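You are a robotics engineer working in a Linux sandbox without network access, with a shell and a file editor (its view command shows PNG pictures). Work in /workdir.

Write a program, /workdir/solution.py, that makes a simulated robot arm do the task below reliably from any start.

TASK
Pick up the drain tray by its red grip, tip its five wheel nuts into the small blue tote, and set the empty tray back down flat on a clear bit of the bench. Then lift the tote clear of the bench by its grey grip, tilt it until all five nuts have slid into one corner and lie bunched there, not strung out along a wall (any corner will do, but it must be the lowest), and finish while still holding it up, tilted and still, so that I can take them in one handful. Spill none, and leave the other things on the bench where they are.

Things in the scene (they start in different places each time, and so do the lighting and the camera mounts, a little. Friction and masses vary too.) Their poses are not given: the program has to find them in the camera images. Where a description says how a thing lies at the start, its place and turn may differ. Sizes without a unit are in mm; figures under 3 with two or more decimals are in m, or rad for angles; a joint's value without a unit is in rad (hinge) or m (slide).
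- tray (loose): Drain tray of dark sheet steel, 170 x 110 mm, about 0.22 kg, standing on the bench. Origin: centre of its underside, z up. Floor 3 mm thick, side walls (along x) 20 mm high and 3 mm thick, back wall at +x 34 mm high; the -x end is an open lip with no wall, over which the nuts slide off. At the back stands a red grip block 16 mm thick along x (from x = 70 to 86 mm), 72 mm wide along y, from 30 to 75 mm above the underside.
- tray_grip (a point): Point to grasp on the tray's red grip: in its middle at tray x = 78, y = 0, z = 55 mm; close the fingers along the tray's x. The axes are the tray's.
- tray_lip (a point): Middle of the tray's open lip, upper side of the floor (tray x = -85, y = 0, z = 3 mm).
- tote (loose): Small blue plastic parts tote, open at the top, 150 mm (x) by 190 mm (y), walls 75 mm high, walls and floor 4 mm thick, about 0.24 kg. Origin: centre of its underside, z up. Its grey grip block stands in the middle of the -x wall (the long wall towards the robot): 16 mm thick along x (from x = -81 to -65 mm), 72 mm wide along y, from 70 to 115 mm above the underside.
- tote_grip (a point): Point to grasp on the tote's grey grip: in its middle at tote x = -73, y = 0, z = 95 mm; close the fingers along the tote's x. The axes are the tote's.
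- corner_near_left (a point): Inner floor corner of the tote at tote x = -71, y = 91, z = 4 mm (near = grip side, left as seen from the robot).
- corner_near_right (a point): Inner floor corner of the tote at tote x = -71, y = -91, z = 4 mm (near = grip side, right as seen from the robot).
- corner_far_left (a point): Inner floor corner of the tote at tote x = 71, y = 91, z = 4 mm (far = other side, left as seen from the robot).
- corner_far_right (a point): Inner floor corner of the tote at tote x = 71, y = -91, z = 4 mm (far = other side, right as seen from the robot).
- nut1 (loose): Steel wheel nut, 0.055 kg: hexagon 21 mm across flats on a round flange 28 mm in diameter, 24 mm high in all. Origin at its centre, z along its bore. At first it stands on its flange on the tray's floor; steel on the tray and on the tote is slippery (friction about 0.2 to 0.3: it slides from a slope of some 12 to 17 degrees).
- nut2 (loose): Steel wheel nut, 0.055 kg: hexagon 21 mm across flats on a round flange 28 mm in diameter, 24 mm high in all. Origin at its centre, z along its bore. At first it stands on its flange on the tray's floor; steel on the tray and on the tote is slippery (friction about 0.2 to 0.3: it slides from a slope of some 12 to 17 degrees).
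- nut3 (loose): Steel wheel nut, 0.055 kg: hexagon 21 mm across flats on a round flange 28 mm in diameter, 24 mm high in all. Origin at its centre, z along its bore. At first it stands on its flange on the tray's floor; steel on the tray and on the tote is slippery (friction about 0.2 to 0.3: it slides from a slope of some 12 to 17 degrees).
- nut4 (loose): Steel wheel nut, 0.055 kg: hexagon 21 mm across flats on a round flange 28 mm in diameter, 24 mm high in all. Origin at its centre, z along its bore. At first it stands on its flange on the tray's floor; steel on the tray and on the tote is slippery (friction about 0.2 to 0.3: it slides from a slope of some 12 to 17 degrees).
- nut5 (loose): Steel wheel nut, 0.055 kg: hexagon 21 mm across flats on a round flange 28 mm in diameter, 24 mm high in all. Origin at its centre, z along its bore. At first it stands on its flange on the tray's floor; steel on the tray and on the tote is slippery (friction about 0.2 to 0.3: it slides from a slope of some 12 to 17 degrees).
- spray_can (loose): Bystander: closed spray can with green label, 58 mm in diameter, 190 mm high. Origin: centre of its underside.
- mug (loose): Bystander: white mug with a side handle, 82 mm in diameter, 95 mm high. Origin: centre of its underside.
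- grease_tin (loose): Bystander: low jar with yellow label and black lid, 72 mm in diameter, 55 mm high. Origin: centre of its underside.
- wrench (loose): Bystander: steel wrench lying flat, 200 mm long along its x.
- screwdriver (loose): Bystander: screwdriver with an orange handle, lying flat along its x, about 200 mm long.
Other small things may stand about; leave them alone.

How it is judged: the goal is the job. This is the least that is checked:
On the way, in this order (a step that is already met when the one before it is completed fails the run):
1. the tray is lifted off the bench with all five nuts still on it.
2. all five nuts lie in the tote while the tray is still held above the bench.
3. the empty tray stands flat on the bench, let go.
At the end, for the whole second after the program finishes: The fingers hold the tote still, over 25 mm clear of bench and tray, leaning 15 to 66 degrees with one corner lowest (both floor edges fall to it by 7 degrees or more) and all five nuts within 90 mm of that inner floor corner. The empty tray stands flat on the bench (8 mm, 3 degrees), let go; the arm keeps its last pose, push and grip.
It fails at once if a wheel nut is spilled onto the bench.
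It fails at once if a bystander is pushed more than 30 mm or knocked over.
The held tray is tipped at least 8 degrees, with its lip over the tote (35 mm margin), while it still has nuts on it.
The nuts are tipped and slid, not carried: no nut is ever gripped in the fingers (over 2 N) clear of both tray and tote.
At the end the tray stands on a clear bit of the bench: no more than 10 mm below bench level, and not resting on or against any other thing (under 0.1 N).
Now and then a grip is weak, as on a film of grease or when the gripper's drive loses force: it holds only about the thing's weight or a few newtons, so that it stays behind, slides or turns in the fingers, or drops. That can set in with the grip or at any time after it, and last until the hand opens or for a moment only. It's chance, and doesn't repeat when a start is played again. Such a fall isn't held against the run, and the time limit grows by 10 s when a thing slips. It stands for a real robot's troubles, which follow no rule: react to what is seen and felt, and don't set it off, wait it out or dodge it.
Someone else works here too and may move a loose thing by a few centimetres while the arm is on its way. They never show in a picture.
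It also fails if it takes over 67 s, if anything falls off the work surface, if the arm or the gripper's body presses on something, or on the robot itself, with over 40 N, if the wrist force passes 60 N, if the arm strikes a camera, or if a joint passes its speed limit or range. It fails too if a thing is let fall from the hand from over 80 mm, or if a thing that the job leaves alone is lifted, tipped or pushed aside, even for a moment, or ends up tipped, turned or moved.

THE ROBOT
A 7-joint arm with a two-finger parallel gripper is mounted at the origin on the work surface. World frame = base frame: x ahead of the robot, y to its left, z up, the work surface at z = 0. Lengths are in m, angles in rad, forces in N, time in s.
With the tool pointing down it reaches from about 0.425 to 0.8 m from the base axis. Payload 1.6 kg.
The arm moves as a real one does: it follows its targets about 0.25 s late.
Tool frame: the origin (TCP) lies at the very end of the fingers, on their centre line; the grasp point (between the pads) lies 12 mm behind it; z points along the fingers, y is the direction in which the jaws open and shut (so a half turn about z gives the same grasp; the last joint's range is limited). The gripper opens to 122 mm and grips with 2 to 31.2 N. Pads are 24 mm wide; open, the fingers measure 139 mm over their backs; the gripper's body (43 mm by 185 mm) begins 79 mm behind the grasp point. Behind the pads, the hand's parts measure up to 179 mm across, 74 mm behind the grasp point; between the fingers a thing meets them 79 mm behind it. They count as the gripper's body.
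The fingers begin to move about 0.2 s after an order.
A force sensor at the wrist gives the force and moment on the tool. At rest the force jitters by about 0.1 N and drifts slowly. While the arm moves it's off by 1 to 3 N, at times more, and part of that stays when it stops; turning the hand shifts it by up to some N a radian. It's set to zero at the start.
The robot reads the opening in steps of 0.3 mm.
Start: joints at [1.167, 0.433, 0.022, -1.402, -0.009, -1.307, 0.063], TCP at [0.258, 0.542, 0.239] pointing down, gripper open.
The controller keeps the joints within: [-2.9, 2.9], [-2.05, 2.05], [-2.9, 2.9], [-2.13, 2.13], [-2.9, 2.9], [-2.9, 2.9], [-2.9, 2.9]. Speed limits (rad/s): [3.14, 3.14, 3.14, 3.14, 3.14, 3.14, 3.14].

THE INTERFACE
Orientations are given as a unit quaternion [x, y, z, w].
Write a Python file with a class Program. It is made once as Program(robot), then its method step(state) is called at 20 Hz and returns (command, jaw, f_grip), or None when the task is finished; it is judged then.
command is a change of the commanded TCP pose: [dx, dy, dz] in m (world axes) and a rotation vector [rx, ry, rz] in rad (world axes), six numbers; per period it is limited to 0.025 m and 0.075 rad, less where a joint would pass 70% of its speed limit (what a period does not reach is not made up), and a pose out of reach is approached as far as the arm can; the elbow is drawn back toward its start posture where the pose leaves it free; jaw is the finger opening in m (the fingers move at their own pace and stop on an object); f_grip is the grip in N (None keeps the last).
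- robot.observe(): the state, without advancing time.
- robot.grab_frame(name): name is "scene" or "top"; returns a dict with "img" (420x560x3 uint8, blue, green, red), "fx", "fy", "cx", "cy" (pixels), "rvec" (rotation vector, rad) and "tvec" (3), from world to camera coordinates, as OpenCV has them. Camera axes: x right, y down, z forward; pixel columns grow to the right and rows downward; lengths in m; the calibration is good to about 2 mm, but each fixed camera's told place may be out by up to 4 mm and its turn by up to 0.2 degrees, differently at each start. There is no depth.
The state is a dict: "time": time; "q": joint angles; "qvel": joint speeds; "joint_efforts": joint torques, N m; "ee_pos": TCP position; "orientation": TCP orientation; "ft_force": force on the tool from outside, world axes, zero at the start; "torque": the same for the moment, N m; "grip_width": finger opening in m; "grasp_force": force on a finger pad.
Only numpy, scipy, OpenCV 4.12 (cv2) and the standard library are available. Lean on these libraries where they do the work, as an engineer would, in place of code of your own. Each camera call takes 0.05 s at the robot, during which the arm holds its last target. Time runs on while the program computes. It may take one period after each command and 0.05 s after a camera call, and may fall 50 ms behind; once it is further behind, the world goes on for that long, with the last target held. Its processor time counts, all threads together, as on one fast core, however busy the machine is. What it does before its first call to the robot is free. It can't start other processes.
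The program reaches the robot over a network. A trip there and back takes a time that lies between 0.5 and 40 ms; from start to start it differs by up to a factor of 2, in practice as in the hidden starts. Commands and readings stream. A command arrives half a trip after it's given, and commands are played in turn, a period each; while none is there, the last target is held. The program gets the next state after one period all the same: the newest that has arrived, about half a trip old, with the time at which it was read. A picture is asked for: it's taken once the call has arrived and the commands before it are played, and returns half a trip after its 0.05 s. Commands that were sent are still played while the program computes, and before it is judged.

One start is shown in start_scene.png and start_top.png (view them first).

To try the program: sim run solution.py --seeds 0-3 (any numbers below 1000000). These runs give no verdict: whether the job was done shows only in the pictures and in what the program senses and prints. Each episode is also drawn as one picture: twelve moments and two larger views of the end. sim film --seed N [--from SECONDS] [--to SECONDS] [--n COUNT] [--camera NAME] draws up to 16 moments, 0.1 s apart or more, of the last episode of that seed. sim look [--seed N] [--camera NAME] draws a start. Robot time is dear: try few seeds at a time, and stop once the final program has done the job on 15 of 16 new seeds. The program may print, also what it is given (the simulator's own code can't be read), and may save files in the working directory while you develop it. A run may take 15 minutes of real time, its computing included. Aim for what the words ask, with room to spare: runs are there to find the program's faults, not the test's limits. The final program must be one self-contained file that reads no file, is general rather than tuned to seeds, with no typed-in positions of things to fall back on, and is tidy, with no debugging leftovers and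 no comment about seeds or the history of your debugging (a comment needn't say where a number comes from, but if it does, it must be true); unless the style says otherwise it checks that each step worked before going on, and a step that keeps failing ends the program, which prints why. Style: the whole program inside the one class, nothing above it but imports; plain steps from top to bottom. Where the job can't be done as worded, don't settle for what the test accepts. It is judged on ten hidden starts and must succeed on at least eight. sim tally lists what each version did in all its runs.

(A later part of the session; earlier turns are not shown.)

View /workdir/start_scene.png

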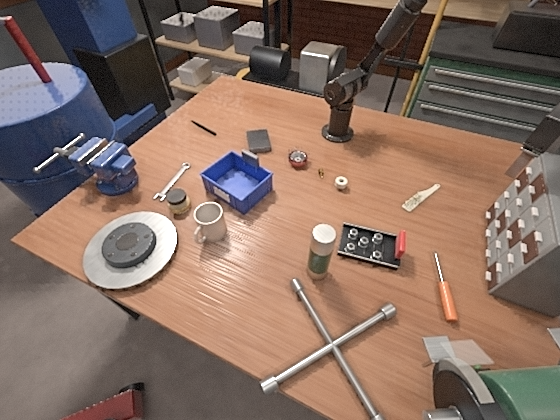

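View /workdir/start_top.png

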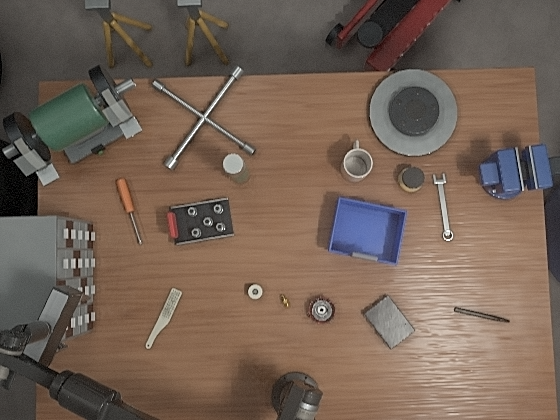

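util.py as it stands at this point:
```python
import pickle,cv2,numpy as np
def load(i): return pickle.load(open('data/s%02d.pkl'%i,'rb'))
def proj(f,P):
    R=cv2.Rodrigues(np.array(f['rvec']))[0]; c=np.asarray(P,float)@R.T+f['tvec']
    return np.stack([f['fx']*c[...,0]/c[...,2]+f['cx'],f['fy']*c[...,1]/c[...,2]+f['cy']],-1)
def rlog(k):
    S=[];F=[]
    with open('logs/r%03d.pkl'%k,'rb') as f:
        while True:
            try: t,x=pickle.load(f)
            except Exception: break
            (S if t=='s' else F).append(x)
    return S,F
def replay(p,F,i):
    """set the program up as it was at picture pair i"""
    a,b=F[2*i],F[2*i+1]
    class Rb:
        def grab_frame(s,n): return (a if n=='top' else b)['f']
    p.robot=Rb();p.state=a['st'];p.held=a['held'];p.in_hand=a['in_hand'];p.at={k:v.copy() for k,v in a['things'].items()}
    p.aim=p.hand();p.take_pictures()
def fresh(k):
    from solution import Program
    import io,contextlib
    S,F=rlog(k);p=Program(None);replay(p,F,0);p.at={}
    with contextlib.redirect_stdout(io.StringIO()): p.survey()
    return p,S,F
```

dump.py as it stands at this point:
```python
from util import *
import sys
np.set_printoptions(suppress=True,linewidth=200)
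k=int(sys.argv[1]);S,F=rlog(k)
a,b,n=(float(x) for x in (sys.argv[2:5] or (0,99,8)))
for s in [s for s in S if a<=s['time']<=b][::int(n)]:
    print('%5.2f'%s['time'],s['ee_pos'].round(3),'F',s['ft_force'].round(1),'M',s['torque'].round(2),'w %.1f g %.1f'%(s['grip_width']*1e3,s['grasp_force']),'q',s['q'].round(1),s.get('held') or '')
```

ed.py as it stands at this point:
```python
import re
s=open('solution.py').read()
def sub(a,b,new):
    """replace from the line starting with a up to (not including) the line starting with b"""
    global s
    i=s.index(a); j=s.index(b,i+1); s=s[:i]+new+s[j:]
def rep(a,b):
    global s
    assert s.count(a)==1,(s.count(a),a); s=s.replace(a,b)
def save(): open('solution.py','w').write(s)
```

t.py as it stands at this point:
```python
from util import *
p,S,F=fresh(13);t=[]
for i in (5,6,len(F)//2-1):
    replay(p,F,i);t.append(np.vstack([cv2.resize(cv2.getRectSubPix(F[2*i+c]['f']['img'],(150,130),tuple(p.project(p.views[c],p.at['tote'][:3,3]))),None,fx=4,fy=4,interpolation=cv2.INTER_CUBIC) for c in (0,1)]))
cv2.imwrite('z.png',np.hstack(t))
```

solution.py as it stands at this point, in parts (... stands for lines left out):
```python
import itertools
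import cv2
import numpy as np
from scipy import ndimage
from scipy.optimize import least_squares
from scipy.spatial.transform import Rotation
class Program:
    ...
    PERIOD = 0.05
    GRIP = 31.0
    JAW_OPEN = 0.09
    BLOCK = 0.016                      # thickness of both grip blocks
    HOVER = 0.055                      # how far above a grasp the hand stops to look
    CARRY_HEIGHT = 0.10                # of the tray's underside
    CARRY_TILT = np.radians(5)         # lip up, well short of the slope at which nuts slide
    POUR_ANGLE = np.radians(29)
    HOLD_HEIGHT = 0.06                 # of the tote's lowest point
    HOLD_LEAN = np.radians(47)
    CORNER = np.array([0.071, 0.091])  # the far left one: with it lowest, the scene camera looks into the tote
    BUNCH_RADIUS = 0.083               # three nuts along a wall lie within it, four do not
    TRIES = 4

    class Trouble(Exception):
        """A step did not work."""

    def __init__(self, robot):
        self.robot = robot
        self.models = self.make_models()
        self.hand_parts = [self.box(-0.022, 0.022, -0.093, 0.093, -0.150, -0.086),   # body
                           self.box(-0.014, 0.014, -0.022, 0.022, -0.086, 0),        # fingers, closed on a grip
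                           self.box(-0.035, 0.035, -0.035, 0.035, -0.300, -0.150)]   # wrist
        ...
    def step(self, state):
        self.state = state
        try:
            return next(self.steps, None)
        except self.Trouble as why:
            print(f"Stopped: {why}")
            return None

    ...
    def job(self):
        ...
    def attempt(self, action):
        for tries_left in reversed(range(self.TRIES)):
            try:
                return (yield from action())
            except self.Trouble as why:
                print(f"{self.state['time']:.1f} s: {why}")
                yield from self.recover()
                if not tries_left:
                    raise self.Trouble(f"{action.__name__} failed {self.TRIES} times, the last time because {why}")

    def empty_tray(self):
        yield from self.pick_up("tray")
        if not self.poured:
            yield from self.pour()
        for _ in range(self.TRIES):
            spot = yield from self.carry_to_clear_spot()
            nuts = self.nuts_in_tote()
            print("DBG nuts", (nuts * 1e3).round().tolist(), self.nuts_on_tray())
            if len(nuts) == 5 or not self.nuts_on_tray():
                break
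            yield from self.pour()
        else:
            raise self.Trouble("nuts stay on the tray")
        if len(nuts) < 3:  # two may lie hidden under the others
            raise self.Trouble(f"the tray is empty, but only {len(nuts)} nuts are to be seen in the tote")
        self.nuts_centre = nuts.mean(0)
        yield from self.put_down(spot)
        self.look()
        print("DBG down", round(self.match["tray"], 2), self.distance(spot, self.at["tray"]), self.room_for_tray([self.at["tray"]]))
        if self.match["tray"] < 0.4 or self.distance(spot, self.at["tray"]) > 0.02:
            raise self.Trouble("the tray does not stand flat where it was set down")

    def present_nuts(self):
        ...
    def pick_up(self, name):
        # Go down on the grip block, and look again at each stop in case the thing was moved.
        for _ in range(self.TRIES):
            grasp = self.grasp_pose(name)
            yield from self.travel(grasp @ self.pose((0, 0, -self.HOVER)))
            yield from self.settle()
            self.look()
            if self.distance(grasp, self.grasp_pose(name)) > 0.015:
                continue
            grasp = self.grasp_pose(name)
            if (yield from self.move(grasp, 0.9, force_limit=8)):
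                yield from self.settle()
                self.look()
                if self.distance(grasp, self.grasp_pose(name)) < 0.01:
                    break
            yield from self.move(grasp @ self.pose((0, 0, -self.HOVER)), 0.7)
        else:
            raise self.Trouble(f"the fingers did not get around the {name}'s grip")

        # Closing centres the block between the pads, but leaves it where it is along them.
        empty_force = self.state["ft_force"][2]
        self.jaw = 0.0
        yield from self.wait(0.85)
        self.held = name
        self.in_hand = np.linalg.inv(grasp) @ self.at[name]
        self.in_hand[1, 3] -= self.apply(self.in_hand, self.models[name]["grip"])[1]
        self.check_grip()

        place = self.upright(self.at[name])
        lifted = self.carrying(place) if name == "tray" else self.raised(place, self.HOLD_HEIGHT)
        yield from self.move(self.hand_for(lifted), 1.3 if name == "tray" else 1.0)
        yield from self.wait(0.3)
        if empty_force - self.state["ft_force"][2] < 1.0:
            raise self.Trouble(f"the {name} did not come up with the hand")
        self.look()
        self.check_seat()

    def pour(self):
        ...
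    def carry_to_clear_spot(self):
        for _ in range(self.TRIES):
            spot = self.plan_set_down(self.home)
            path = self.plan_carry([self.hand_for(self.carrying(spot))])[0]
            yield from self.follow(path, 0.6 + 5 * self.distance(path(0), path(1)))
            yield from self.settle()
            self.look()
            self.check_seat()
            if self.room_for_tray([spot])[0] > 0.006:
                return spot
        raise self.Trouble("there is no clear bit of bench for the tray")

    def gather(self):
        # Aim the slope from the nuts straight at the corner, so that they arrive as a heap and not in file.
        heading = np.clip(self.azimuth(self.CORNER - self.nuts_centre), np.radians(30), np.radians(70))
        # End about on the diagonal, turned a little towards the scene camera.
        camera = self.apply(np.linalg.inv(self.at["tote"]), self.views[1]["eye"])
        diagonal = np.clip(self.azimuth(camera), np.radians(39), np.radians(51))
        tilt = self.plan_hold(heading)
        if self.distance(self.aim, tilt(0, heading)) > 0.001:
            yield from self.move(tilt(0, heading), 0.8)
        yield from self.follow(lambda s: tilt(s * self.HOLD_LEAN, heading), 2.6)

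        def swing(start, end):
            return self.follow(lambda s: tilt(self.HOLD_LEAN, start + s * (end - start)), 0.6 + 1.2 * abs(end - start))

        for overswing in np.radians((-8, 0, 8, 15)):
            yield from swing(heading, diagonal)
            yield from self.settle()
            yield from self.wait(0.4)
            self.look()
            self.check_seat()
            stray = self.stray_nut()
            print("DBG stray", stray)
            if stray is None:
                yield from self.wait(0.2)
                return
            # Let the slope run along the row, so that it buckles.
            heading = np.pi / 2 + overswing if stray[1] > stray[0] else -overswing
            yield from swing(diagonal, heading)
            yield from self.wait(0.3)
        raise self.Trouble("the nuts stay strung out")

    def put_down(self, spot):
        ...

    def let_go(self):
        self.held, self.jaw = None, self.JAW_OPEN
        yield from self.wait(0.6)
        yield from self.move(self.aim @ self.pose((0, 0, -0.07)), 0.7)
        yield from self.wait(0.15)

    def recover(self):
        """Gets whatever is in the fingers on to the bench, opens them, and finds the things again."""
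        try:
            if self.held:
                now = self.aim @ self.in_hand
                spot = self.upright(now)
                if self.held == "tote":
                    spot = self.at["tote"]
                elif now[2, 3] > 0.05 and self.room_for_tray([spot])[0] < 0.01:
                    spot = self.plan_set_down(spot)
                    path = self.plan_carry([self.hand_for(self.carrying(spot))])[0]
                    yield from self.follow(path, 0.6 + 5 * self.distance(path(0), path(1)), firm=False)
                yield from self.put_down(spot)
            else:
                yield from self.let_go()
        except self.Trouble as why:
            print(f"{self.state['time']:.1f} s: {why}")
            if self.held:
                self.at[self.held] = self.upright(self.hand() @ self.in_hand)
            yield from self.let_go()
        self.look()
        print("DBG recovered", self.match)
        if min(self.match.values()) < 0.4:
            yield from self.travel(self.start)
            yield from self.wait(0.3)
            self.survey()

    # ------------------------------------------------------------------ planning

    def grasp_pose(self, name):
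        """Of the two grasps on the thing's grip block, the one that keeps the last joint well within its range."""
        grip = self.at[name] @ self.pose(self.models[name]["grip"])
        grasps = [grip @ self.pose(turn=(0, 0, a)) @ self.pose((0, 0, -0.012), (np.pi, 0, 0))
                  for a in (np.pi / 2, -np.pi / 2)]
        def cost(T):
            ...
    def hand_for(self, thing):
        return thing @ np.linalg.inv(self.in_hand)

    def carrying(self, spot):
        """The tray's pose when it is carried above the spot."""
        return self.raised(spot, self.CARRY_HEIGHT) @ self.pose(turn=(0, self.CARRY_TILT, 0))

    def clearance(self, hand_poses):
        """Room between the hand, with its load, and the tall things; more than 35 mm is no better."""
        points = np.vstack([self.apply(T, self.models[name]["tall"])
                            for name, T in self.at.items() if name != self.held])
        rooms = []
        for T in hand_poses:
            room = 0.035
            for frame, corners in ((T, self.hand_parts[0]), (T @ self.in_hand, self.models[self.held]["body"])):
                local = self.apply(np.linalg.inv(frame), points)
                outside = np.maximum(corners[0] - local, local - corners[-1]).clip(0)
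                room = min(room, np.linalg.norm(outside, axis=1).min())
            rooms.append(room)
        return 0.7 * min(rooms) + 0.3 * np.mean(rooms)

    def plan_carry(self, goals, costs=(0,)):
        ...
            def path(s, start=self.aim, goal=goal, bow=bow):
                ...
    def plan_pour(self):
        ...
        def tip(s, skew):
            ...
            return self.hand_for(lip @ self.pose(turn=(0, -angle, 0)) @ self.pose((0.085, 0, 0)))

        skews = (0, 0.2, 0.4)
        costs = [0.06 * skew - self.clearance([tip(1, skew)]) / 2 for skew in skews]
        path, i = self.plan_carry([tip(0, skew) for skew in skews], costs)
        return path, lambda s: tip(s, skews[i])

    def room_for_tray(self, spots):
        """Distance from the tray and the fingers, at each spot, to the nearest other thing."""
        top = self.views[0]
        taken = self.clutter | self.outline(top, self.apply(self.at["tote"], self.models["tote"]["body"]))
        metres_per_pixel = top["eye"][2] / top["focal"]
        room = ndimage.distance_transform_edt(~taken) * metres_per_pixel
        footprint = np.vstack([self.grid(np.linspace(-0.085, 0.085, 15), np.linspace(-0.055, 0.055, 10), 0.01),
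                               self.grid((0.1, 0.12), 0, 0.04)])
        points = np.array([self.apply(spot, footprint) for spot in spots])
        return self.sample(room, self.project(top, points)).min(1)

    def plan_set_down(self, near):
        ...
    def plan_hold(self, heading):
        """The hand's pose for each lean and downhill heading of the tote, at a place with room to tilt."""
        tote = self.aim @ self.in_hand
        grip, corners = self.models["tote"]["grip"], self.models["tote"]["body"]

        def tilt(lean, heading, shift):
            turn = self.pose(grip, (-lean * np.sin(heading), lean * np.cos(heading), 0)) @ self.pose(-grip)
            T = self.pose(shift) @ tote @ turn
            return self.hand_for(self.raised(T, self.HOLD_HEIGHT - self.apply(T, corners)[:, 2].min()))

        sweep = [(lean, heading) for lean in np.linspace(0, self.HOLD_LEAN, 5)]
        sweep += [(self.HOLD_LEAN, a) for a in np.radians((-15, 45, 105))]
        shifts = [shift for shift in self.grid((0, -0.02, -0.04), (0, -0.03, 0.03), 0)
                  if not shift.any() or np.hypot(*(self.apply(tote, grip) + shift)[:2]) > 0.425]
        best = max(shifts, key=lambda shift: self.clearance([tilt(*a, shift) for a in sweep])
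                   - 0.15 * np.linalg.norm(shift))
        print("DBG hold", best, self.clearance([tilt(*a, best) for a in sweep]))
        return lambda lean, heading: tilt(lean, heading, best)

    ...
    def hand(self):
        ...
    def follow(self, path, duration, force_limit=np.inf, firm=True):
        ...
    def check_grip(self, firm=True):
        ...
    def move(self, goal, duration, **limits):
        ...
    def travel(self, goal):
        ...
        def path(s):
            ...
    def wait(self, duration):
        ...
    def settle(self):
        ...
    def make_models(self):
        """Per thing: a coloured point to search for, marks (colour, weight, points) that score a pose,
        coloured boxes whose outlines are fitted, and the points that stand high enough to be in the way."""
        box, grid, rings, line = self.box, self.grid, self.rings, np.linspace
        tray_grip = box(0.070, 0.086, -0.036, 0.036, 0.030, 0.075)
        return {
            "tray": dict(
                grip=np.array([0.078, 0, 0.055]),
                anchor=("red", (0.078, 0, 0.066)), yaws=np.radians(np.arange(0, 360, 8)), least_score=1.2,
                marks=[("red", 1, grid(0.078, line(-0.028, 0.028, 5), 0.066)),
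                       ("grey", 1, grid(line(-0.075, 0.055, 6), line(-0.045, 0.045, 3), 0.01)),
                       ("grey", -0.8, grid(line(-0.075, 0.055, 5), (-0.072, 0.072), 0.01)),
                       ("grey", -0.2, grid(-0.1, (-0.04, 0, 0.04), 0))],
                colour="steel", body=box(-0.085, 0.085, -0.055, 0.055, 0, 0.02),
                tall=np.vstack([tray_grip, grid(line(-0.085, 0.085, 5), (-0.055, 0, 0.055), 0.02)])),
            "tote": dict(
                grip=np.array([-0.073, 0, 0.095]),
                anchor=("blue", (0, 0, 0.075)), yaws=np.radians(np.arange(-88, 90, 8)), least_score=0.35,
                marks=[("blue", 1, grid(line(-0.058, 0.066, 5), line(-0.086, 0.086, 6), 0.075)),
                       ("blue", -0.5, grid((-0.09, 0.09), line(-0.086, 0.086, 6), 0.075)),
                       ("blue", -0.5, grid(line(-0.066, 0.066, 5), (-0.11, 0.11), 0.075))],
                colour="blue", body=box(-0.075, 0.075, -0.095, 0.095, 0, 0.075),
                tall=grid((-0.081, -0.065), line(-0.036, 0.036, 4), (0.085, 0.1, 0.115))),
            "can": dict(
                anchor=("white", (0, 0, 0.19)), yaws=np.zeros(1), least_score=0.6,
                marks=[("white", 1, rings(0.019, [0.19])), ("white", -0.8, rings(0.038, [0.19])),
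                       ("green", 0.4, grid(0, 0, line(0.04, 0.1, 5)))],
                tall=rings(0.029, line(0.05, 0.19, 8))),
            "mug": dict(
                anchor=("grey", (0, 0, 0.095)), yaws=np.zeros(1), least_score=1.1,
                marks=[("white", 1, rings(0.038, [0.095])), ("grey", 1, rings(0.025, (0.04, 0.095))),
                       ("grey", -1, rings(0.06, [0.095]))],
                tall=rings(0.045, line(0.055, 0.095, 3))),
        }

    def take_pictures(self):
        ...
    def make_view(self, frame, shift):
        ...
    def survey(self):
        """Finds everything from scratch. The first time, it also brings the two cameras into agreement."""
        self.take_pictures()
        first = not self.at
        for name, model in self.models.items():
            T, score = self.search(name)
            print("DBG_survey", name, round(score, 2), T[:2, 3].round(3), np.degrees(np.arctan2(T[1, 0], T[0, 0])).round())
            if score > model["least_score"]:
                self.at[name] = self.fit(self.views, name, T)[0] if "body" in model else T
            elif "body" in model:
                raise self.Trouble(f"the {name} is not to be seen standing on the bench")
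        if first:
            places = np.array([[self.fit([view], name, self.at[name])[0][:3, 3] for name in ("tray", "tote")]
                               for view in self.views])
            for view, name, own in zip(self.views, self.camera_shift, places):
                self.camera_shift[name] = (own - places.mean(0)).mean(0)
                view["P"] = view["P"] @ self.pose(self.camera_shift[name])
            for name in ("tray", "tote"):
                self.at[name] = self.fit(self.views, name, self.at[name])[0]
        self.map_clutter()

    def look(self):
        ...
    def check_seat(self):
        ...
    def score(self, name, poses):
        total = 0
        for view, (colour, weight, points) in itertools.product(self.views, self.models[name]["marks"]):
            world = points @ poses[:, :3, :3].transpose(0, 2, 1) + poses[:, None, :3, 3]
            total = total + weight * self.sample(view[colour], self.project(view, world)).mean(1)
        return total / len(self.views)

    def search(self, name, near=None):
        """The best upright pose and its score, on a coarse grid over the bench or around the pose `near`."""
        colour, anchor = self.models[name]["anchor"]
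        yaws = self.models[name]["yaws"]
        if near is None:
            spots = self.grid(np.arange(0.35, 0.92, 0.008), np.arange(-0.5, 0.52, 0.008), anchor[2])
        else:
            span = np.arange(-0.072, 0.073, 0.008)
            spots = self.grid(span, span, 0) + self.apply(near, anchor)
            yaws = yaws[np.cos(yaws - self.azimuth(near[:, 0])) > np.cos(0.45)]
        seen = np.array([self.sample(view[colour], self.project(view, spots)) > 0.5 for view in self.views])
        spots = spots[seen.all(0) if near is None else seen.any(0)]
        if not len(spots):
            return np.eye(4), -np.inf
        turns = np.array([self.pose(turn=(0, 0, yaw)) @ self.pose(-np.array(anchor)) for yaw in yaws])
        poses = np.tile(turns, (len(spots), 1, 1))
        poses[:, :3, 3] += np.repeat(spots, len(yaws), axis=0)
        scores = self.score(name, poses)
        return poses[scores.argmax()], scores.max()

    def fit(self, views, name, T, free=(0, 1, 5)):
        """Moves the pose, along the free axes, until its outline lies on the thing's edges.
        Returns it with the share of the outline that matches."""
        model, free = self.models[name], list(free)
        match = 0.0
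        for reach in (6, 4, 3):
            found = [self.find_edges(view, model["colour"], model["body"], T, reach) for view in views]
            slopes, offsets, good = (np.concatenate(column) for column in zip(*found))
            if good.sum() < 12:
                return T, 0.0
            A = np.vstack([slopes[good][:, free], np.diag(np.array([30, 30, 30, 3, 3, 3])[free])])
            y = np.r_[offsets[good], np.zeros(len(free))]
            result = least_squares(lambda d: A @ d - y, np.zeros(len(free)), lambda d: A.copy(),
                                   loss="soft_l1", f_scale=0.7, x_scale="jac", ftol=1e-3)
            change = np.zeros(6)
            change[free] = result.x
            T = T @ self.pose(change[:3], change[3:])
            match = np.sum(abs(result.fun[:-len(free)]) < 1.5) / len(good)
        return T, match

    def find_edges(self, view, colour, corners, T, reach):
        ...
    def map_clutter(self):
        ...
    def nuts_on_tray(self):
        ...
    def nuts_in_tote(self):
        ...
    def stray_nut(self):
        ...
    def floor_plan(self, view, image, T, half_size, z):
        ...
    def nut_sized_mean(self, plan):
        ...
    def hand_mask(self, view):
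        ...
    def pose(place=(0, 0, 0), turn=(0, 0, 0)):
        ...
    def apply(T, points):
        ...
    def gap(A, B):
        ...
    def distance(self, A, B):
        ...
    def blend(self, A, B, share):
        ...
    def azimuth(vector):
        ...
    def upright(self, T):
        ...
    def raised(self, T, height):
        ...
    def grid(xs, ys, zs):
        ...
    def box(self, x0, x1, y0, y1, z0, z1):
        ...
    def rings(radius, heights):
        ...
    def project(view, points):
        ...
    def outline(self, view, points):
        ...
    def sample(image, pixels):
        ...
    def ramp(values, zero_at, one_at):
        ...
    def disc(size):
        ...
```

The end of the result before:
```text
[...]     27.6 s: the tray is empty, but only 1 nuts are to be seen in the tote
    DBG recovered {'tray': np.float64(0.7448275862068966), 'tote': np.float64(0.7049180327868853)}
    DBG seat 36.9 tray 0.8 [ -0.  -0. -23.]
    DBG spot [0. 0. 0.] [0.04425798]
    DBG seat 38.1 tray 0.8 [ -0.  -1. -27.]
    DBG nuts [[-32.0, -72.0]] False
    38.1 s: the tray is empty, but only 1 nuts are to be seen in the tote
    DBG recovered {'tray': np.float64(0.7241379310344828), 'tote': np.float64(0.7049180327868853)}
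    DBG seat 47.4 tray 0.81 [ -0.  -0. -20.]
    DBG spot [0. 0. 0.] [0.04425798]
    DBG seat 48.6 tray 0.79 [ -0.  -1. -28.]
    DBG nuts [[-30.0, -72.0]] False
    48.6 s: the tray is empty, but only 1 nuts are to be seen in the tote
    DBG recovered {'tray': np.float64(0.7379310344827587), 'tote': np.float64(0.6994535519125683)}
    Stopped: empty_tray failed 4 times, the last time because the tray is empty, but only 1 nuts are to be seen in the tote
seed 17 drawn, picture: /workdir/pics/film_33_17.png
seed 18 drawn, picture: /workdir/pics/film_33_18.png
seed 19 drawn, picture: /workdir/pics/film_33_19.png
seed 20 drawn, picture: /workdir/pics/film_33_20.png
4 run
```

```bash
cd /workdir; cat > at.py <<'E'
from util import *
import sys
t=[]
for a in sys.argv[1:]:
    k,tt=a.split(':');p,S,F=fresh(int(k))
    i=int(np.argmin([abs(f['st']['time']-float(tt)) for f in F[::2]]));replay(p,F,i)
    c0=(p.at['tote'][:3,3]+p.at['tray'][:3,3])/2
    t.append(np.vstack([cv2.resize(cv2.getRectSubPix(F[2*i+c]['f']['img'],(190,140),tuple(p.project(p.views[c],c0))),None,fx=2.5,fy=2.5,interpolation=cv2.INTER_CUBIC) for c in (0,1)]))
cv2.imwrite('z.png',np.hstack(t))
E
python3 at.py 18:31 20:20 17:10.6 19:36.1; python3 dump.py 18 6.6 8 1 | cut -c1-90
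```

View /workdir/z.png

```text
 6.60 [0.573 0.369 0.044] F [ 0.9 -0.2  0.6] M [0.02 0.02 0.03] w 90.1 g 0.0 q [ 0.6  0.8 
 6.65 [0.573 0.369 0.044] F [ 1.  -0.2  0.8] M [0.02 0.02 0.03] w 85.7 g 0.0 q [ 0.6  0.8 
 6.70 [0.573 0.369 0.044] F [ 0.7 -0.3  0.6] M [0.02 0.03 0.03] w 77.9 g 0.0 q [ 0.6  0.8 
 6.75 [0.573 0.369 0.044] F [ 0.8 -0.3  0.8] M [0.02 0.02 0.03] w 68.7 g 0.0 q [ 0.6  0.8 
 6.80 [0.573 0.369 0.043] F [ 0.7 -0.2  0.7] M [0.02 0.03 0.03] w 59.2 g 0.0 q [ 0.6  0.8 
 6.85 [0.573 0.369 0.043] F [ 0.7 -0.2  0.8] M [0.02 0.02 0.03] w 49.6 g 0.0 q [ 0.6  0.8 
 6.90 [0.573 0.369 0.043] F [ 0.9 -0.1  0.6] M [0.01 0.02 0.03] w 39.8 g 0.0 q [ 0.6  0.8 
 6.95 [0.573 0.369 0.043] F [ 1.  -0.2  0.6] M [0.02 0.03 0.03] w 29.9 g 0.0 q [ 0.6  0.8 
 7.00 [0.573 0.368 0.043] F [ 1.8 -0.9  0.3] M [-0.17 -0.05  0.03] w 20.1 g 0.6 q [ 0.6  0
 7.05 [0.572 0.367 0.043] F [ 0.6  0.3 -0.2] M [0.06 0.06 0.03] w 16.0 g 31.0 q [ 0.6  0.8
 7.10 [0.573 0.367 0.043] F [ 0.9 -1.1  1. ] M [-0.09  0.03  0.01] w 16.0 g 31.0 q [ 0.6  
 7.15 [0.573 0.367 0.043] F [ 0.  -0.8  2.8] M [-0.12  0.17  0.01] w 16.0 g 31.0 q [ 0.6  
 7.20 [0.573 0.367 0.043] F [-0.5 -1.5  3.4] M [-0.17  0.22 -0.02] w 16.0 g 31.0 q [ 0.6  
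 7.25 [0.573 0.368 0.043] F [ 0.4 -1.   1.9] M [-0.05  0.07  0.01] w 16.0 g 9.7 q [ 0.6  0
 7.30 [0.573 0.368 0.042] F [ 1.  -0.8  1. ] M [-0.05  0.    0.01] w 16.0 g 7.4 q [ 0.6  0
 7.35 [0.573 0.368 0.042] F [ 1.1 -0.9  1.2] M [-0.05  0.01 -0.  ] w 16.0 g 7.1 q [ 0.6  0
 7.40 [0.573 0.368 0.042] F [ 0.8 -0.9  1.4] M [-0.07  0.02  0.01] w 16.0 g 7.1 q [ 0.6  0
 7.45 [0.573 0.368 0.042] F [ 1.  -0.9  1.3] M [-0.07  0.02  0.  ] w 16.0 g 7.1 q [ 0.6  0
 7.50 [0.573 0.368 0.042] F [ 1.  -0.9  1.3] M [-0.07  0.03  0.01] w 16.0 g 7.1 q [ 0.6  0
 7.55 [0.573 0.368 0.042] F [ 0.9 -1.   1.2] M [-0.07  0.02  0.02] w 16.0 g 7.1 q [ 0.6  0
 7.60 [0.573 0.368 0.042] F [ 0.9 -1.2  1.3] M [-0.08  0.02  0.02] w 16.0 g 7.1 q [ 0.6  0
 7.65 [0.573 0.368 0.042] F [ 0.9 -1.1  1.4] M [-0.09  0.02  0.02] w 16.0 g 7.1 q [ 0.6  0
 7.70 [0.573 0.368 0.042] F [ 0.8 -1.2  1.3] M [-0.08  0.03  0.02] w 16.0 g 7.1 q [ 0.6  0
 7.75 [0.573 0.368 0.042] F [ 0.8 -1.3  1. ] M [-0.1   0.    0.02] w 16.0 g 7.1 q [ 0.6  0
 7.80 [0.573 0.368 0.042] F [ 1.1 -1.1  0.2] M [-0.06 -0.01  0.03] w 16.0 g 7.1 q [ 0.6  0
 7.85 [0.572 0.368 0.042] F [ 1.1 -1.  -0.1] M [-0.06 -0.    0.04] w 16.0 g 7.1 q [ 0.6  0
 7.90 [0.572 0.369 0.042] F [ 0.9 -1.1  0. ] M [-0.08  0.02  0.02] w 16.0 g 7.1 q [ 0.6  0
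 7.95 [0.572 0.369 0.042] F [ 0.8 -0.7  0.1] M [-0.09  0.04  0.03] w 16.0 g 7.1 q [ 0.6  0
 8.00 [0.572 0.369 0.043] F [ 0.7 -1.3  0.1] M [-0.08  0.05  0.03] w 16.0 g 7.1 q [ 0.6  0
```

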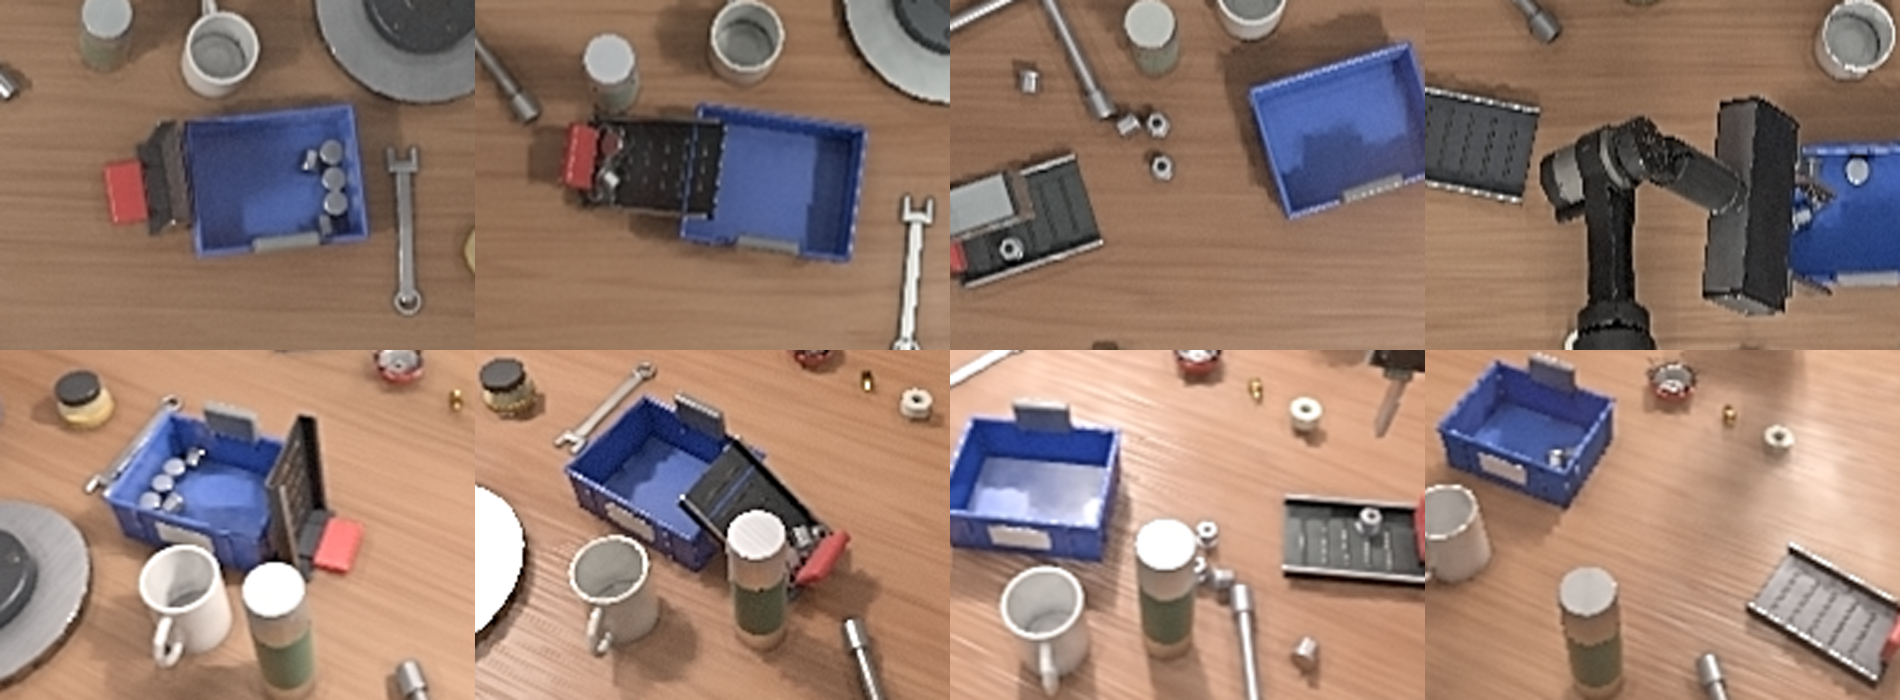

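```bash
cd /workdir; cat > e6.py <<'E'
from ed import sub,rep,save
rep('''    class Trouble(Exception):
        """A step did not work."""
''','''    class Failure(Exception):
        """The job cannot be finished."""

    class Trouble(Failure):
        """A step did not work, but may if it is tried again."""
''')
rep('''        except self.Trouble as why:
            print(f"Stopped''','''        except self.Failure as why:
            print(f"Stopped''')
rep('raise self.Trouble(f"{action.__name__}','raise self.Failure(f"{action.__name__}')
sub("        if len(nuts) < 3:","        self.look()\n        print(\"DBG down",'''        yield from self.put_down(spot)
        if len(nuts) < 3:  # two may lie hidden under the others
            raise self.Failure(f"the tray is empty, but the count of nuts in the tote is only {len(nuts)}")
        self.nuts_centre = nuts.mean(0)
''')
sub("    def recover(self)","    # ------------------------------------------------------------------ planning",'''    def recover(self):
        """Gets whatever is in the fingers on to the bench, opens them, and finds the things again."""
        try:
            if self.held:
                self.check_grip(firm=False)
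                spot, now = self.at[self.held], self.aim @ self.in_hand
                if self.held == "tray" and np.hypot(*(now - spot)[:2, 3]) > 0.025:
                    spot = self.plan_set_down(self.upright(now))
                    yield from self.carry_above(spot, firm=False)
                yield from self.put_down(spot)
            else:
                yield from self.let_go()
        except self.Trouble:  # it has dropped, and is looked for below the hand
            self.at[self.held] = self.upright(self.hand() @ self.in_hand)
            yield from self.let_go()
        self.look()
        print("DBG recovered", self.match)
        if min(self.match.values()) < self.GOOD_MATCH:
            yield from self.travel(self.raised(self.start, 0.03))
            yield from self.wait(0.3)
            self.survey()

''')
rep('''            path = self.plan_carry([self.hand_for(self.carrying(spot))])[0]
            yield from self.follow(path, 0.6 + 5 * self.distance(path(0), path(1)))
''','''            yield from self.carry_above(spot)
''')
rep('''    def gather(self):''','''    def carry_above(self, spot, firm=True):
        path = self.plan_carry([self.hand_for(self.carrying(spot))])[0]
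        yield from self.follow(path, 0.6 + 5 * self.distance(path(0), path(1)), firm=firm)

    def gather(self):''')
rep('self.match["tray"] < 0.4 or','self.match["tray"] < self.GOOD_MATCH or')
rep("    TRIES = 4\n","    GOOD_MATCH = 0.4                   # share of a thing's outline that must be found in the pictures\n    TRIES = 4\n")
sub("        for name, model in self.models.items():\n            T, score","        if first:",'''        for name in ("can", "mug"):
            T, score = self.search(name)
            print("DBG_survey", name, round(score, 2), T[:2, 3].round(3))
            if score > self.models[name]["least_score"]:
                self.at[name] = T
        for name in ("tray", "tote"):
            self.at[name], match = self.fit(self.views, name, self.search(name)[0])
            if name == "tray" and match < 0.5 and not first:
                # A dropped tray may stand on its back edge and lean on the tote's rim.
                leaning = [self.fit(self.views, name, self.search(name, lean=lean)[0], (0, 1, 2, 4, 5))
                           for lean in (0.45, 0.6, 0.75)]
                print("DBG lean", match, [(round(m, 2), np.arcsin(-T[2, 0]).round(2), self.apply(T, (.085, 0, 0)).round(3)) for T, m in leaning])
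                self.at[name], match = max(leaning + [(self.at[name], match)], key=lambda found: found[1])
            print("DBG_survey", name, round(match, 2))
            if match < (0.25 if first else self.GOOD_MATCH):
                raise self.Failure(f"the {name} is not to be seen standing so that it can be gripped")
''')
sub("    def search(self","    def fit(self",'''    def search(self, name, near=None, lean=0.0):
        """The best pose and its score, on a coarse grid over the bench or around the pose `near`."""
        colour, anchor = self.models[name]["anchor"]
        yaws = self.models[name]["yaws"]
        tipped = self.pose((0, 0, 0.085 * np.sin(lean)), (0, lean, 0))
        anchor = self.apply(tipped, anchor)
        if near is None:
            spots = self.grid(np.arange(0.35, 0.92, 0.008), np.arange(-0.5, 0.52, 0.008), anchor[2])
        else:
            span = np.arange(-0.072, 0.073, 0.008)
            spots = self.grid(span, span, 0) + self.apply(self.upright(near), anchor)
            yaws = yaws[np.cos(yaws - self.azimuth(near[:, 0])) > np.cos(0.45)]
        seen = np.array([self.sample(view[colour], self.project(view, spots)) > 0.5 for view in self.views])
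        spots = spots[seen.all(0) if near is None else seen.any(0)]
        if not len(spots):
            return np.eye(4), -np.inf
        turns = np.array([self.pose(turn=(0, 0, yaw)) @ self.pose(-anchor) @ tipped for yaw in yaws])
        poses = np.tile(turns, (len(spots), 1, 1))
        poses[:, :3, 3] += np.repeat(spots, len(yaws), axis=0)
        scores = self.score(name, poses)
        return poses[scores.argmax()], scores.max()

''')
rep(", least_score=1.2,",",");rep(", least_score=0.35,",",")
save()
E
python3 e6.py; cat > t.py <<'E'
from util import *
t=[]
for k,tt in((20,20),(18,31)):
    p,S,F=fresh(k);print(p.at['can'][:2,3],p.search('can')[1])
    i=int(np.argmin([abs(f['st']['time']-float(tt)) for f in F[::2]]));replay(p,F,i)
    try:p.survey()
    except Exception as e: print(e)
    for c in(0,1):
        im=cv2.resize(F[2*i+c]['f']['img'],None,fx=3,fy=3);P=lambda x:(p.project(p.views[c],x)*3+1).round().astype(np.int32)
        for b in(p.models['tray']['body'],p.models['tray']['tall'][:8]):cv2.polylines(im,[cv2.convexHull(P(p.apply(p.at['tray'],b)))],True,(0,255,0))
        t.append(cv2.getRectSubPix(im,(450,400),tuple(P(p.at['tray'][:3,3]).astype(float))))
p,S,F=fresh(20);r=[]
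for i in(0,4):
    replay(p,F,i);T0=F[2*3]['things']['can'];T1,s=p.search('can',T0);print(F[2*i]['st']['time'],T1[:2,3],s,p.score('can',T0[None]))
    for c in(0,1):
        im=cv2.resize(F[2*i+c]['f']['img'],None,fx=3,fy=3);P=lambda x:(p.project(p.views[c],x)*3+1).round().astype(np.int32)
        for T,col in((T0,(0,255,0)),(T1,(0,0,255))):cv2.polylines(im,[cv2.convexHull(P(p.apply(T,p.rings(.029,[.19]))))],True,col)
        r.append(cv2.getRectSubPix(im,(450,400),tuple(P(T0[:3,3]+[0,0,.1]).astype(float))))
cv2.imwrite('z.png',np.vstack([np.hstack(t),np.hstack(r)]))
E
python3 t.py
```

View /workdir/z.png

```text
[0.662 0.068] 1.0434235
DBG_survey can 1.0 [0.702 0.052]
DBG_survey mug 1.66 [ 0.75 -0.1 ]
DBG lean 0.15217391304347827 [(np.float64(0.32), np.float64(0.73), array([ 0.616,  0.07 , -0.016])), (np.float64(0.31), np.float64(0.73), array([ 0.616,  0.071, -0.017])), (np.float64(0.34), np.float64(0.73), array([ 0.617,  0.07 , -0.012]))]
DBG_survey tray 0.34
the tray is not to be seen standing so that it can be gripped
[0.75 0.02] 1.0965445
DBG_survey can 1.1 [0.75 0.02]
DBG_survey mug 1.79 [ 0.734 -0.116]
DBG lean 0.14074074074074075 [(np.float64(0.06), np.float64(0.27), array([ 0.565, -0.009, -0.006])), (0.0, np.float64(0.55), array([ 0.561, -0.022,  0.001])), (0.0, np.float64(0.75), array([ 0.555, -0.042,  0.   ]))]
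DBG_survey tray 0.14
the tray is not to be seen standing so that it can be gripped
0.0 [0.662 0.068] 1.0424265 [1.0424265]
11.85 [0.702 0.052] 1.0320077 [0.04425547]
```

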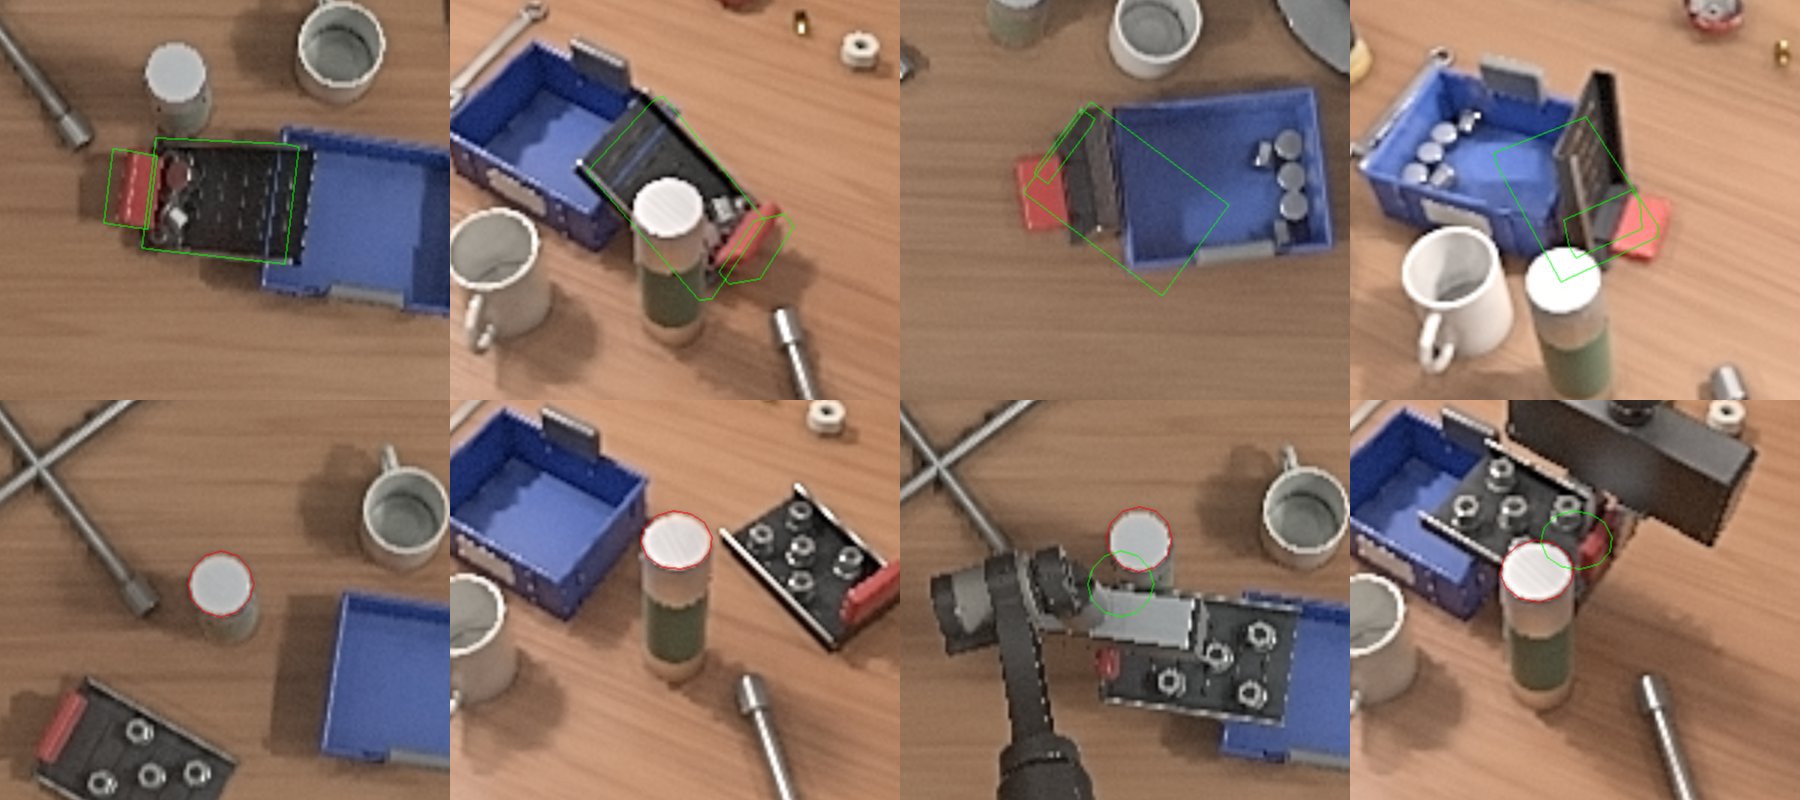

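```bash
cd /workdir; sim tally | tail -3; cat > e7.py <<'E'
from ed import sub,rep,save
sub('            if name == "tray" and match < 0.5','            print("DBG_survey", name, round(match','')
rep("near=None, lean=0.0)","near=None)")
rep('''        tipped = self.pose((0, 0, 0.085 * np.sin(lean)), (0, lean, 0))
        anchor = self.apply(tipped, anchor)
''','')
rep("self.apply(self.upright(near), anchor)","self.apply(near, anchor)")
rep("self.pose(-anchor) @ tipped","self.pose(-np.array(anchor))")
rep("The best pose and its score","The best upright pose and its score")
rep("is not to be seen standing so that it can be gripped","is not to be seen standing flat on the bench")
sub("    def clearance(self","    def room_for_tray",'''    def rooms(self, hand_poses):
        """For each other thing, its distance from the hand and its load at each pose; negative inside."""
        frames = np.array([(T, T @ self.in_hand) for T in hand_poses])
        boxes = np.array([self.hand_parts[0], self.models[self.held]["body"]])
        rooms = {}
        for name in self.at.keys() - {self.held}:
            local = (self.apply(self.at[name], self.models[name]["tall"]) - frames[:, :, None, :3, 3]) @ frames[..., :3, :3]
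            outside = np.maximum(boxes[:, :1] - local, local - boxes[:, -1:])
            apart = np.linalg.norm(outside.clip(0), axis=-1)
            rooms[name] = np.where(apart > 0, apart, outside[..., :2].max(-1)).min((1, 2))
        return rooms

    def safest(self, options):
        """Of the options (cost, hand poses, plan), the plan that best keeps each thing's berth for its cost."""
        def rate(option):
            rooms = self.rooms(option[1])
            short = [((self.models[name]["berth"] - room).clip(0) / 0.01) ** 2 for name, room in rooms.items()]
            return option[0] + sum(s.max() + s.mean() for s in short), rooms, option[2]

        _, rooms, plan = min(map(rate, options), key=lambda rated: rated[0])
        print("DBG plan", round(_, 1), {n: round(1e3 * r.min()) for n, r in rooms.items()})
        for name in rooms.keys() & {"can", "mug"}:
            if rooms[name].min() < 0:
                raise self.Trouble(f"the {name} is in the way")
        return plan

    def bowed_paths(self, goal):
        """Ways to the goal, straight or bowed sideways: (cost, poses on the way, path)."""
        for bow in (0, -0.025, 0.025, -0.05, 0.05, -0.08, -0.11):
            def path(s, start=self.aim, bow=bow):
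                return self.pose((4 * s * (1 - s) * bow, 0, 0)) @ self.blend(start, goal, s)
            yield (bow / 0.08) ** 2, [path(s) for s in np.linspace(0.1, 1, 13)], path

    def plan_pour(self):
        """A path that brings the lip over the tote's left end, and the path that tips the tray there.
        The tray lies along the tote, or swung towards the robot if something stands in the way."""
        tote = self.at["tote"]

        def tip(s, swing):
            # The lip ends midway between the tote's grip block and its far wall. It moves in and
            # sinks as the tray tips, just so far that the underside stays off the rim.
            x, y = 0.003 + 0.02 * swing, 0.025 + 0.02 * swing ** 2
            lip_to_rim = (0.091 - y - 0.055 * np.sin(swing)) / np.cos(swing)
            angle = s * self.POUR_ANGLE - (1 - s) * self.CARRY_TILT
            z = self.CARRY_HEIGHT - (lip_to_rim + 0.02) * np.tan(angle)
            lip = tote @ self.pose((x, y, z), (0, 0, np.pi / 2 + swing)) @ self.pose((0.03 * (1 - s) ** 3, 0, 0))
            return self.hand_for(lip @ self.pose(turn=(0, -angle, 0)) @ self.pose((0.085, 0, 0)))

        path, swing = self.safest((cost + 6 * swing ** 2, poses + [tip(0.5, swing), tip(1, swing)], (path, swing))
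                                  for swing in (0, 0.15, 0.3, 0.45, 0.6)
                                  for cost, poses, path in self.bowed_paths(tip(0, swing)))
        print("DBG swing", swing)
        return path, lambda s: tip(s, swing)

''')
rep("path = self.plan_carry([self.hand_for(self.carrying(spot))])[0]","path = self.safest(self.bowed_paths(self.hand_for(self.carrying(spot))))")
sub("        best = max(shifts","        return lambda lean",'''        best = self.safest((np.sum((shift / 0.05) ** 2), [tilt(*a, shift) for a in sweep], shift) for shift in shifts)
        print("DBG hold", best)
''')
rep("np.radians((-15, 45, 105))","np.radians((0, 45, 90))")
rep('''                tall=np.vstack([tray_grip''','''                berth=0.045, tall=np.vstack([tray_grip''')
rep('''                tall=grid((-0.081''','''                berth=0.022, tall=grid((-0.081''')
rep("tall=rings(0.029, line(0.05, 0.19, 8))","berth=0.04, tall=rings(0.029, line(0.05, 0.19, 11))")
rep("tall=rings(0.045,","berth=0.035, tall=rings(0.045,")
rep('''        coloured boxes whose outlines are fitted, and the points that stand high enough to be in the way."""''','''        the box whose outline is fitted, the points that stand high enough to be in the way, and their berth."""''')
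save()
E
python3 e7.py; cat > t.py <<'E'
from util import *
import time,io,contextlib
for k in range(0,21):
    p,S,F=fresh(k);p.home=p.at['tray']
    G=p.grasp_pose('tray');p.held='tray';p.in_hand=np.linalg.inv(G)@p.at['tray'];p.aim=p.hand_for(p.carrying(p.at['tray']))
    o=io.StringIO();t=time.process_time()
    with contextlib.redirect_stdout(o): p.plan_pour()
    print(k,(np.linalg.inv(p.at['tote'])@p.at['can'])[:2,3].round(3),o.getvalue().replace('\n',' '),round(time.process_time()-t,2))
E
OMP_NUM_THREADS=1 python3 t.py
```

```text
version 4, dev.py: 8 runs, on seeds 9-16; peak wrist force 8 N, highest fall 60 mm, largest shift of a thing to be left alone 0 mm
version 5, dev.py: 4 runs, on seeds 17-20; peak wrist force 12 N, highest fall 69 mm, largest shift of a thing to be left alone 48 mm
The program as it stands hasn't run.
0 [ 0.149 -0.036] DBG plan 0.9 {'can': 77, 'mug': 189, 'tote': 13} DBG swing 0  0.13
1 [0.168 0.297] DBG plan 0.9 {'can': 102, 'mug': 48, 'tote': 13} DBG swing 0  0.15
2 [0.194 0.204] DBG plan 0.9 {'can': 52, 'mug': 73, 'tote': 13} DBG swing 0  0.17
3 [0.106 0.182] DBG plan 1.1 {'can': 38, 'mug': 43, 'tote': 14} DBG swing 0.15  0.1
4 [ 0.144 -0.065] DBG plan 0.9 {'can': 90, 'mug': 170, 'tote': 13} DBG swing 0  0.14
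5 [0.277 0.04 ] DBG plan 0.9 {'can': 190, 'mug': 65, 'tote': 13} DBG swing 0  0.12
6 [ 0.153 -0.03 ] DBG plan 0.9 {'can': 77, 'mug': 176, 'tote': 13} DBG swing 0  0.17
7 [0.152 0.338] DBG plan 0.9 {'can': 95, 'mug': 41, 'tote': 14} DBG swing 0.15  0.17
8 [0.153 0.056] DBG plan 0.9 {'can': 66, 'mug': 98, 'tote': 13} DBG swing 0  0.14
9 [0.105 0.319] DBG plan 0.9 {'can': 56, 'mug': 70, 'tote': 13} DBG swing 0  0.21
10 [0.11  0.175] DBG plan 1.0 {'can': 41, 'mug': 41, 'tote': 14} DBG swing 0.15  0.18
11 [ 0.154 -0.003] DBG plan 0.9 {'can': 69, 'mug': 118, 'tote': 13} DBG swing 0  0.18
12 [0.163 0.071] DBG plan 0.9 {'can': 76, 'mug': 90, 'tote': 13} DBG swing 0  0.18
13 [0.159 0.203] DBG plan 0.9 {'can': 72, 'mug': 50, 'tote': 13} DBG swing 0  0.11
14 [0.209 0.026] DBG plan 0.9 {'can': 123, 'mug': 180, 'tote': 13} DBG swing 0  0.12
15 [0.236 0.076] DBG plan 0.9 {'can': 149, 'mug': 89, 'tote': 13} DBG swing 0  0.18
16 [0.175 0.209] DBG plan 0.9 {'can': 88, 'mug': 56, 'tote': 13} DBG swing 0  0.18
17 [0.168 0.192] DBG plan 0.9 {'can': 76, 'mug': 82, 'tote': 13} DBG swing 0  0.12
18 [0.19  0.177] DBG plan 0.9 {'can': 92, 'mug': 53, 'tote': 13} DBG swing 0  0.14
19 [0.228 0.221] DBG plan 0.9 {'can': 133, 'mug': 65, 'tote': 13} DBG swing 0  0.15
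20 [0.047 0.206] DBG plan 5.9 {'can': 39, 'mug': 49, 'tote': 4} DBG swing 0.6  0.16
```

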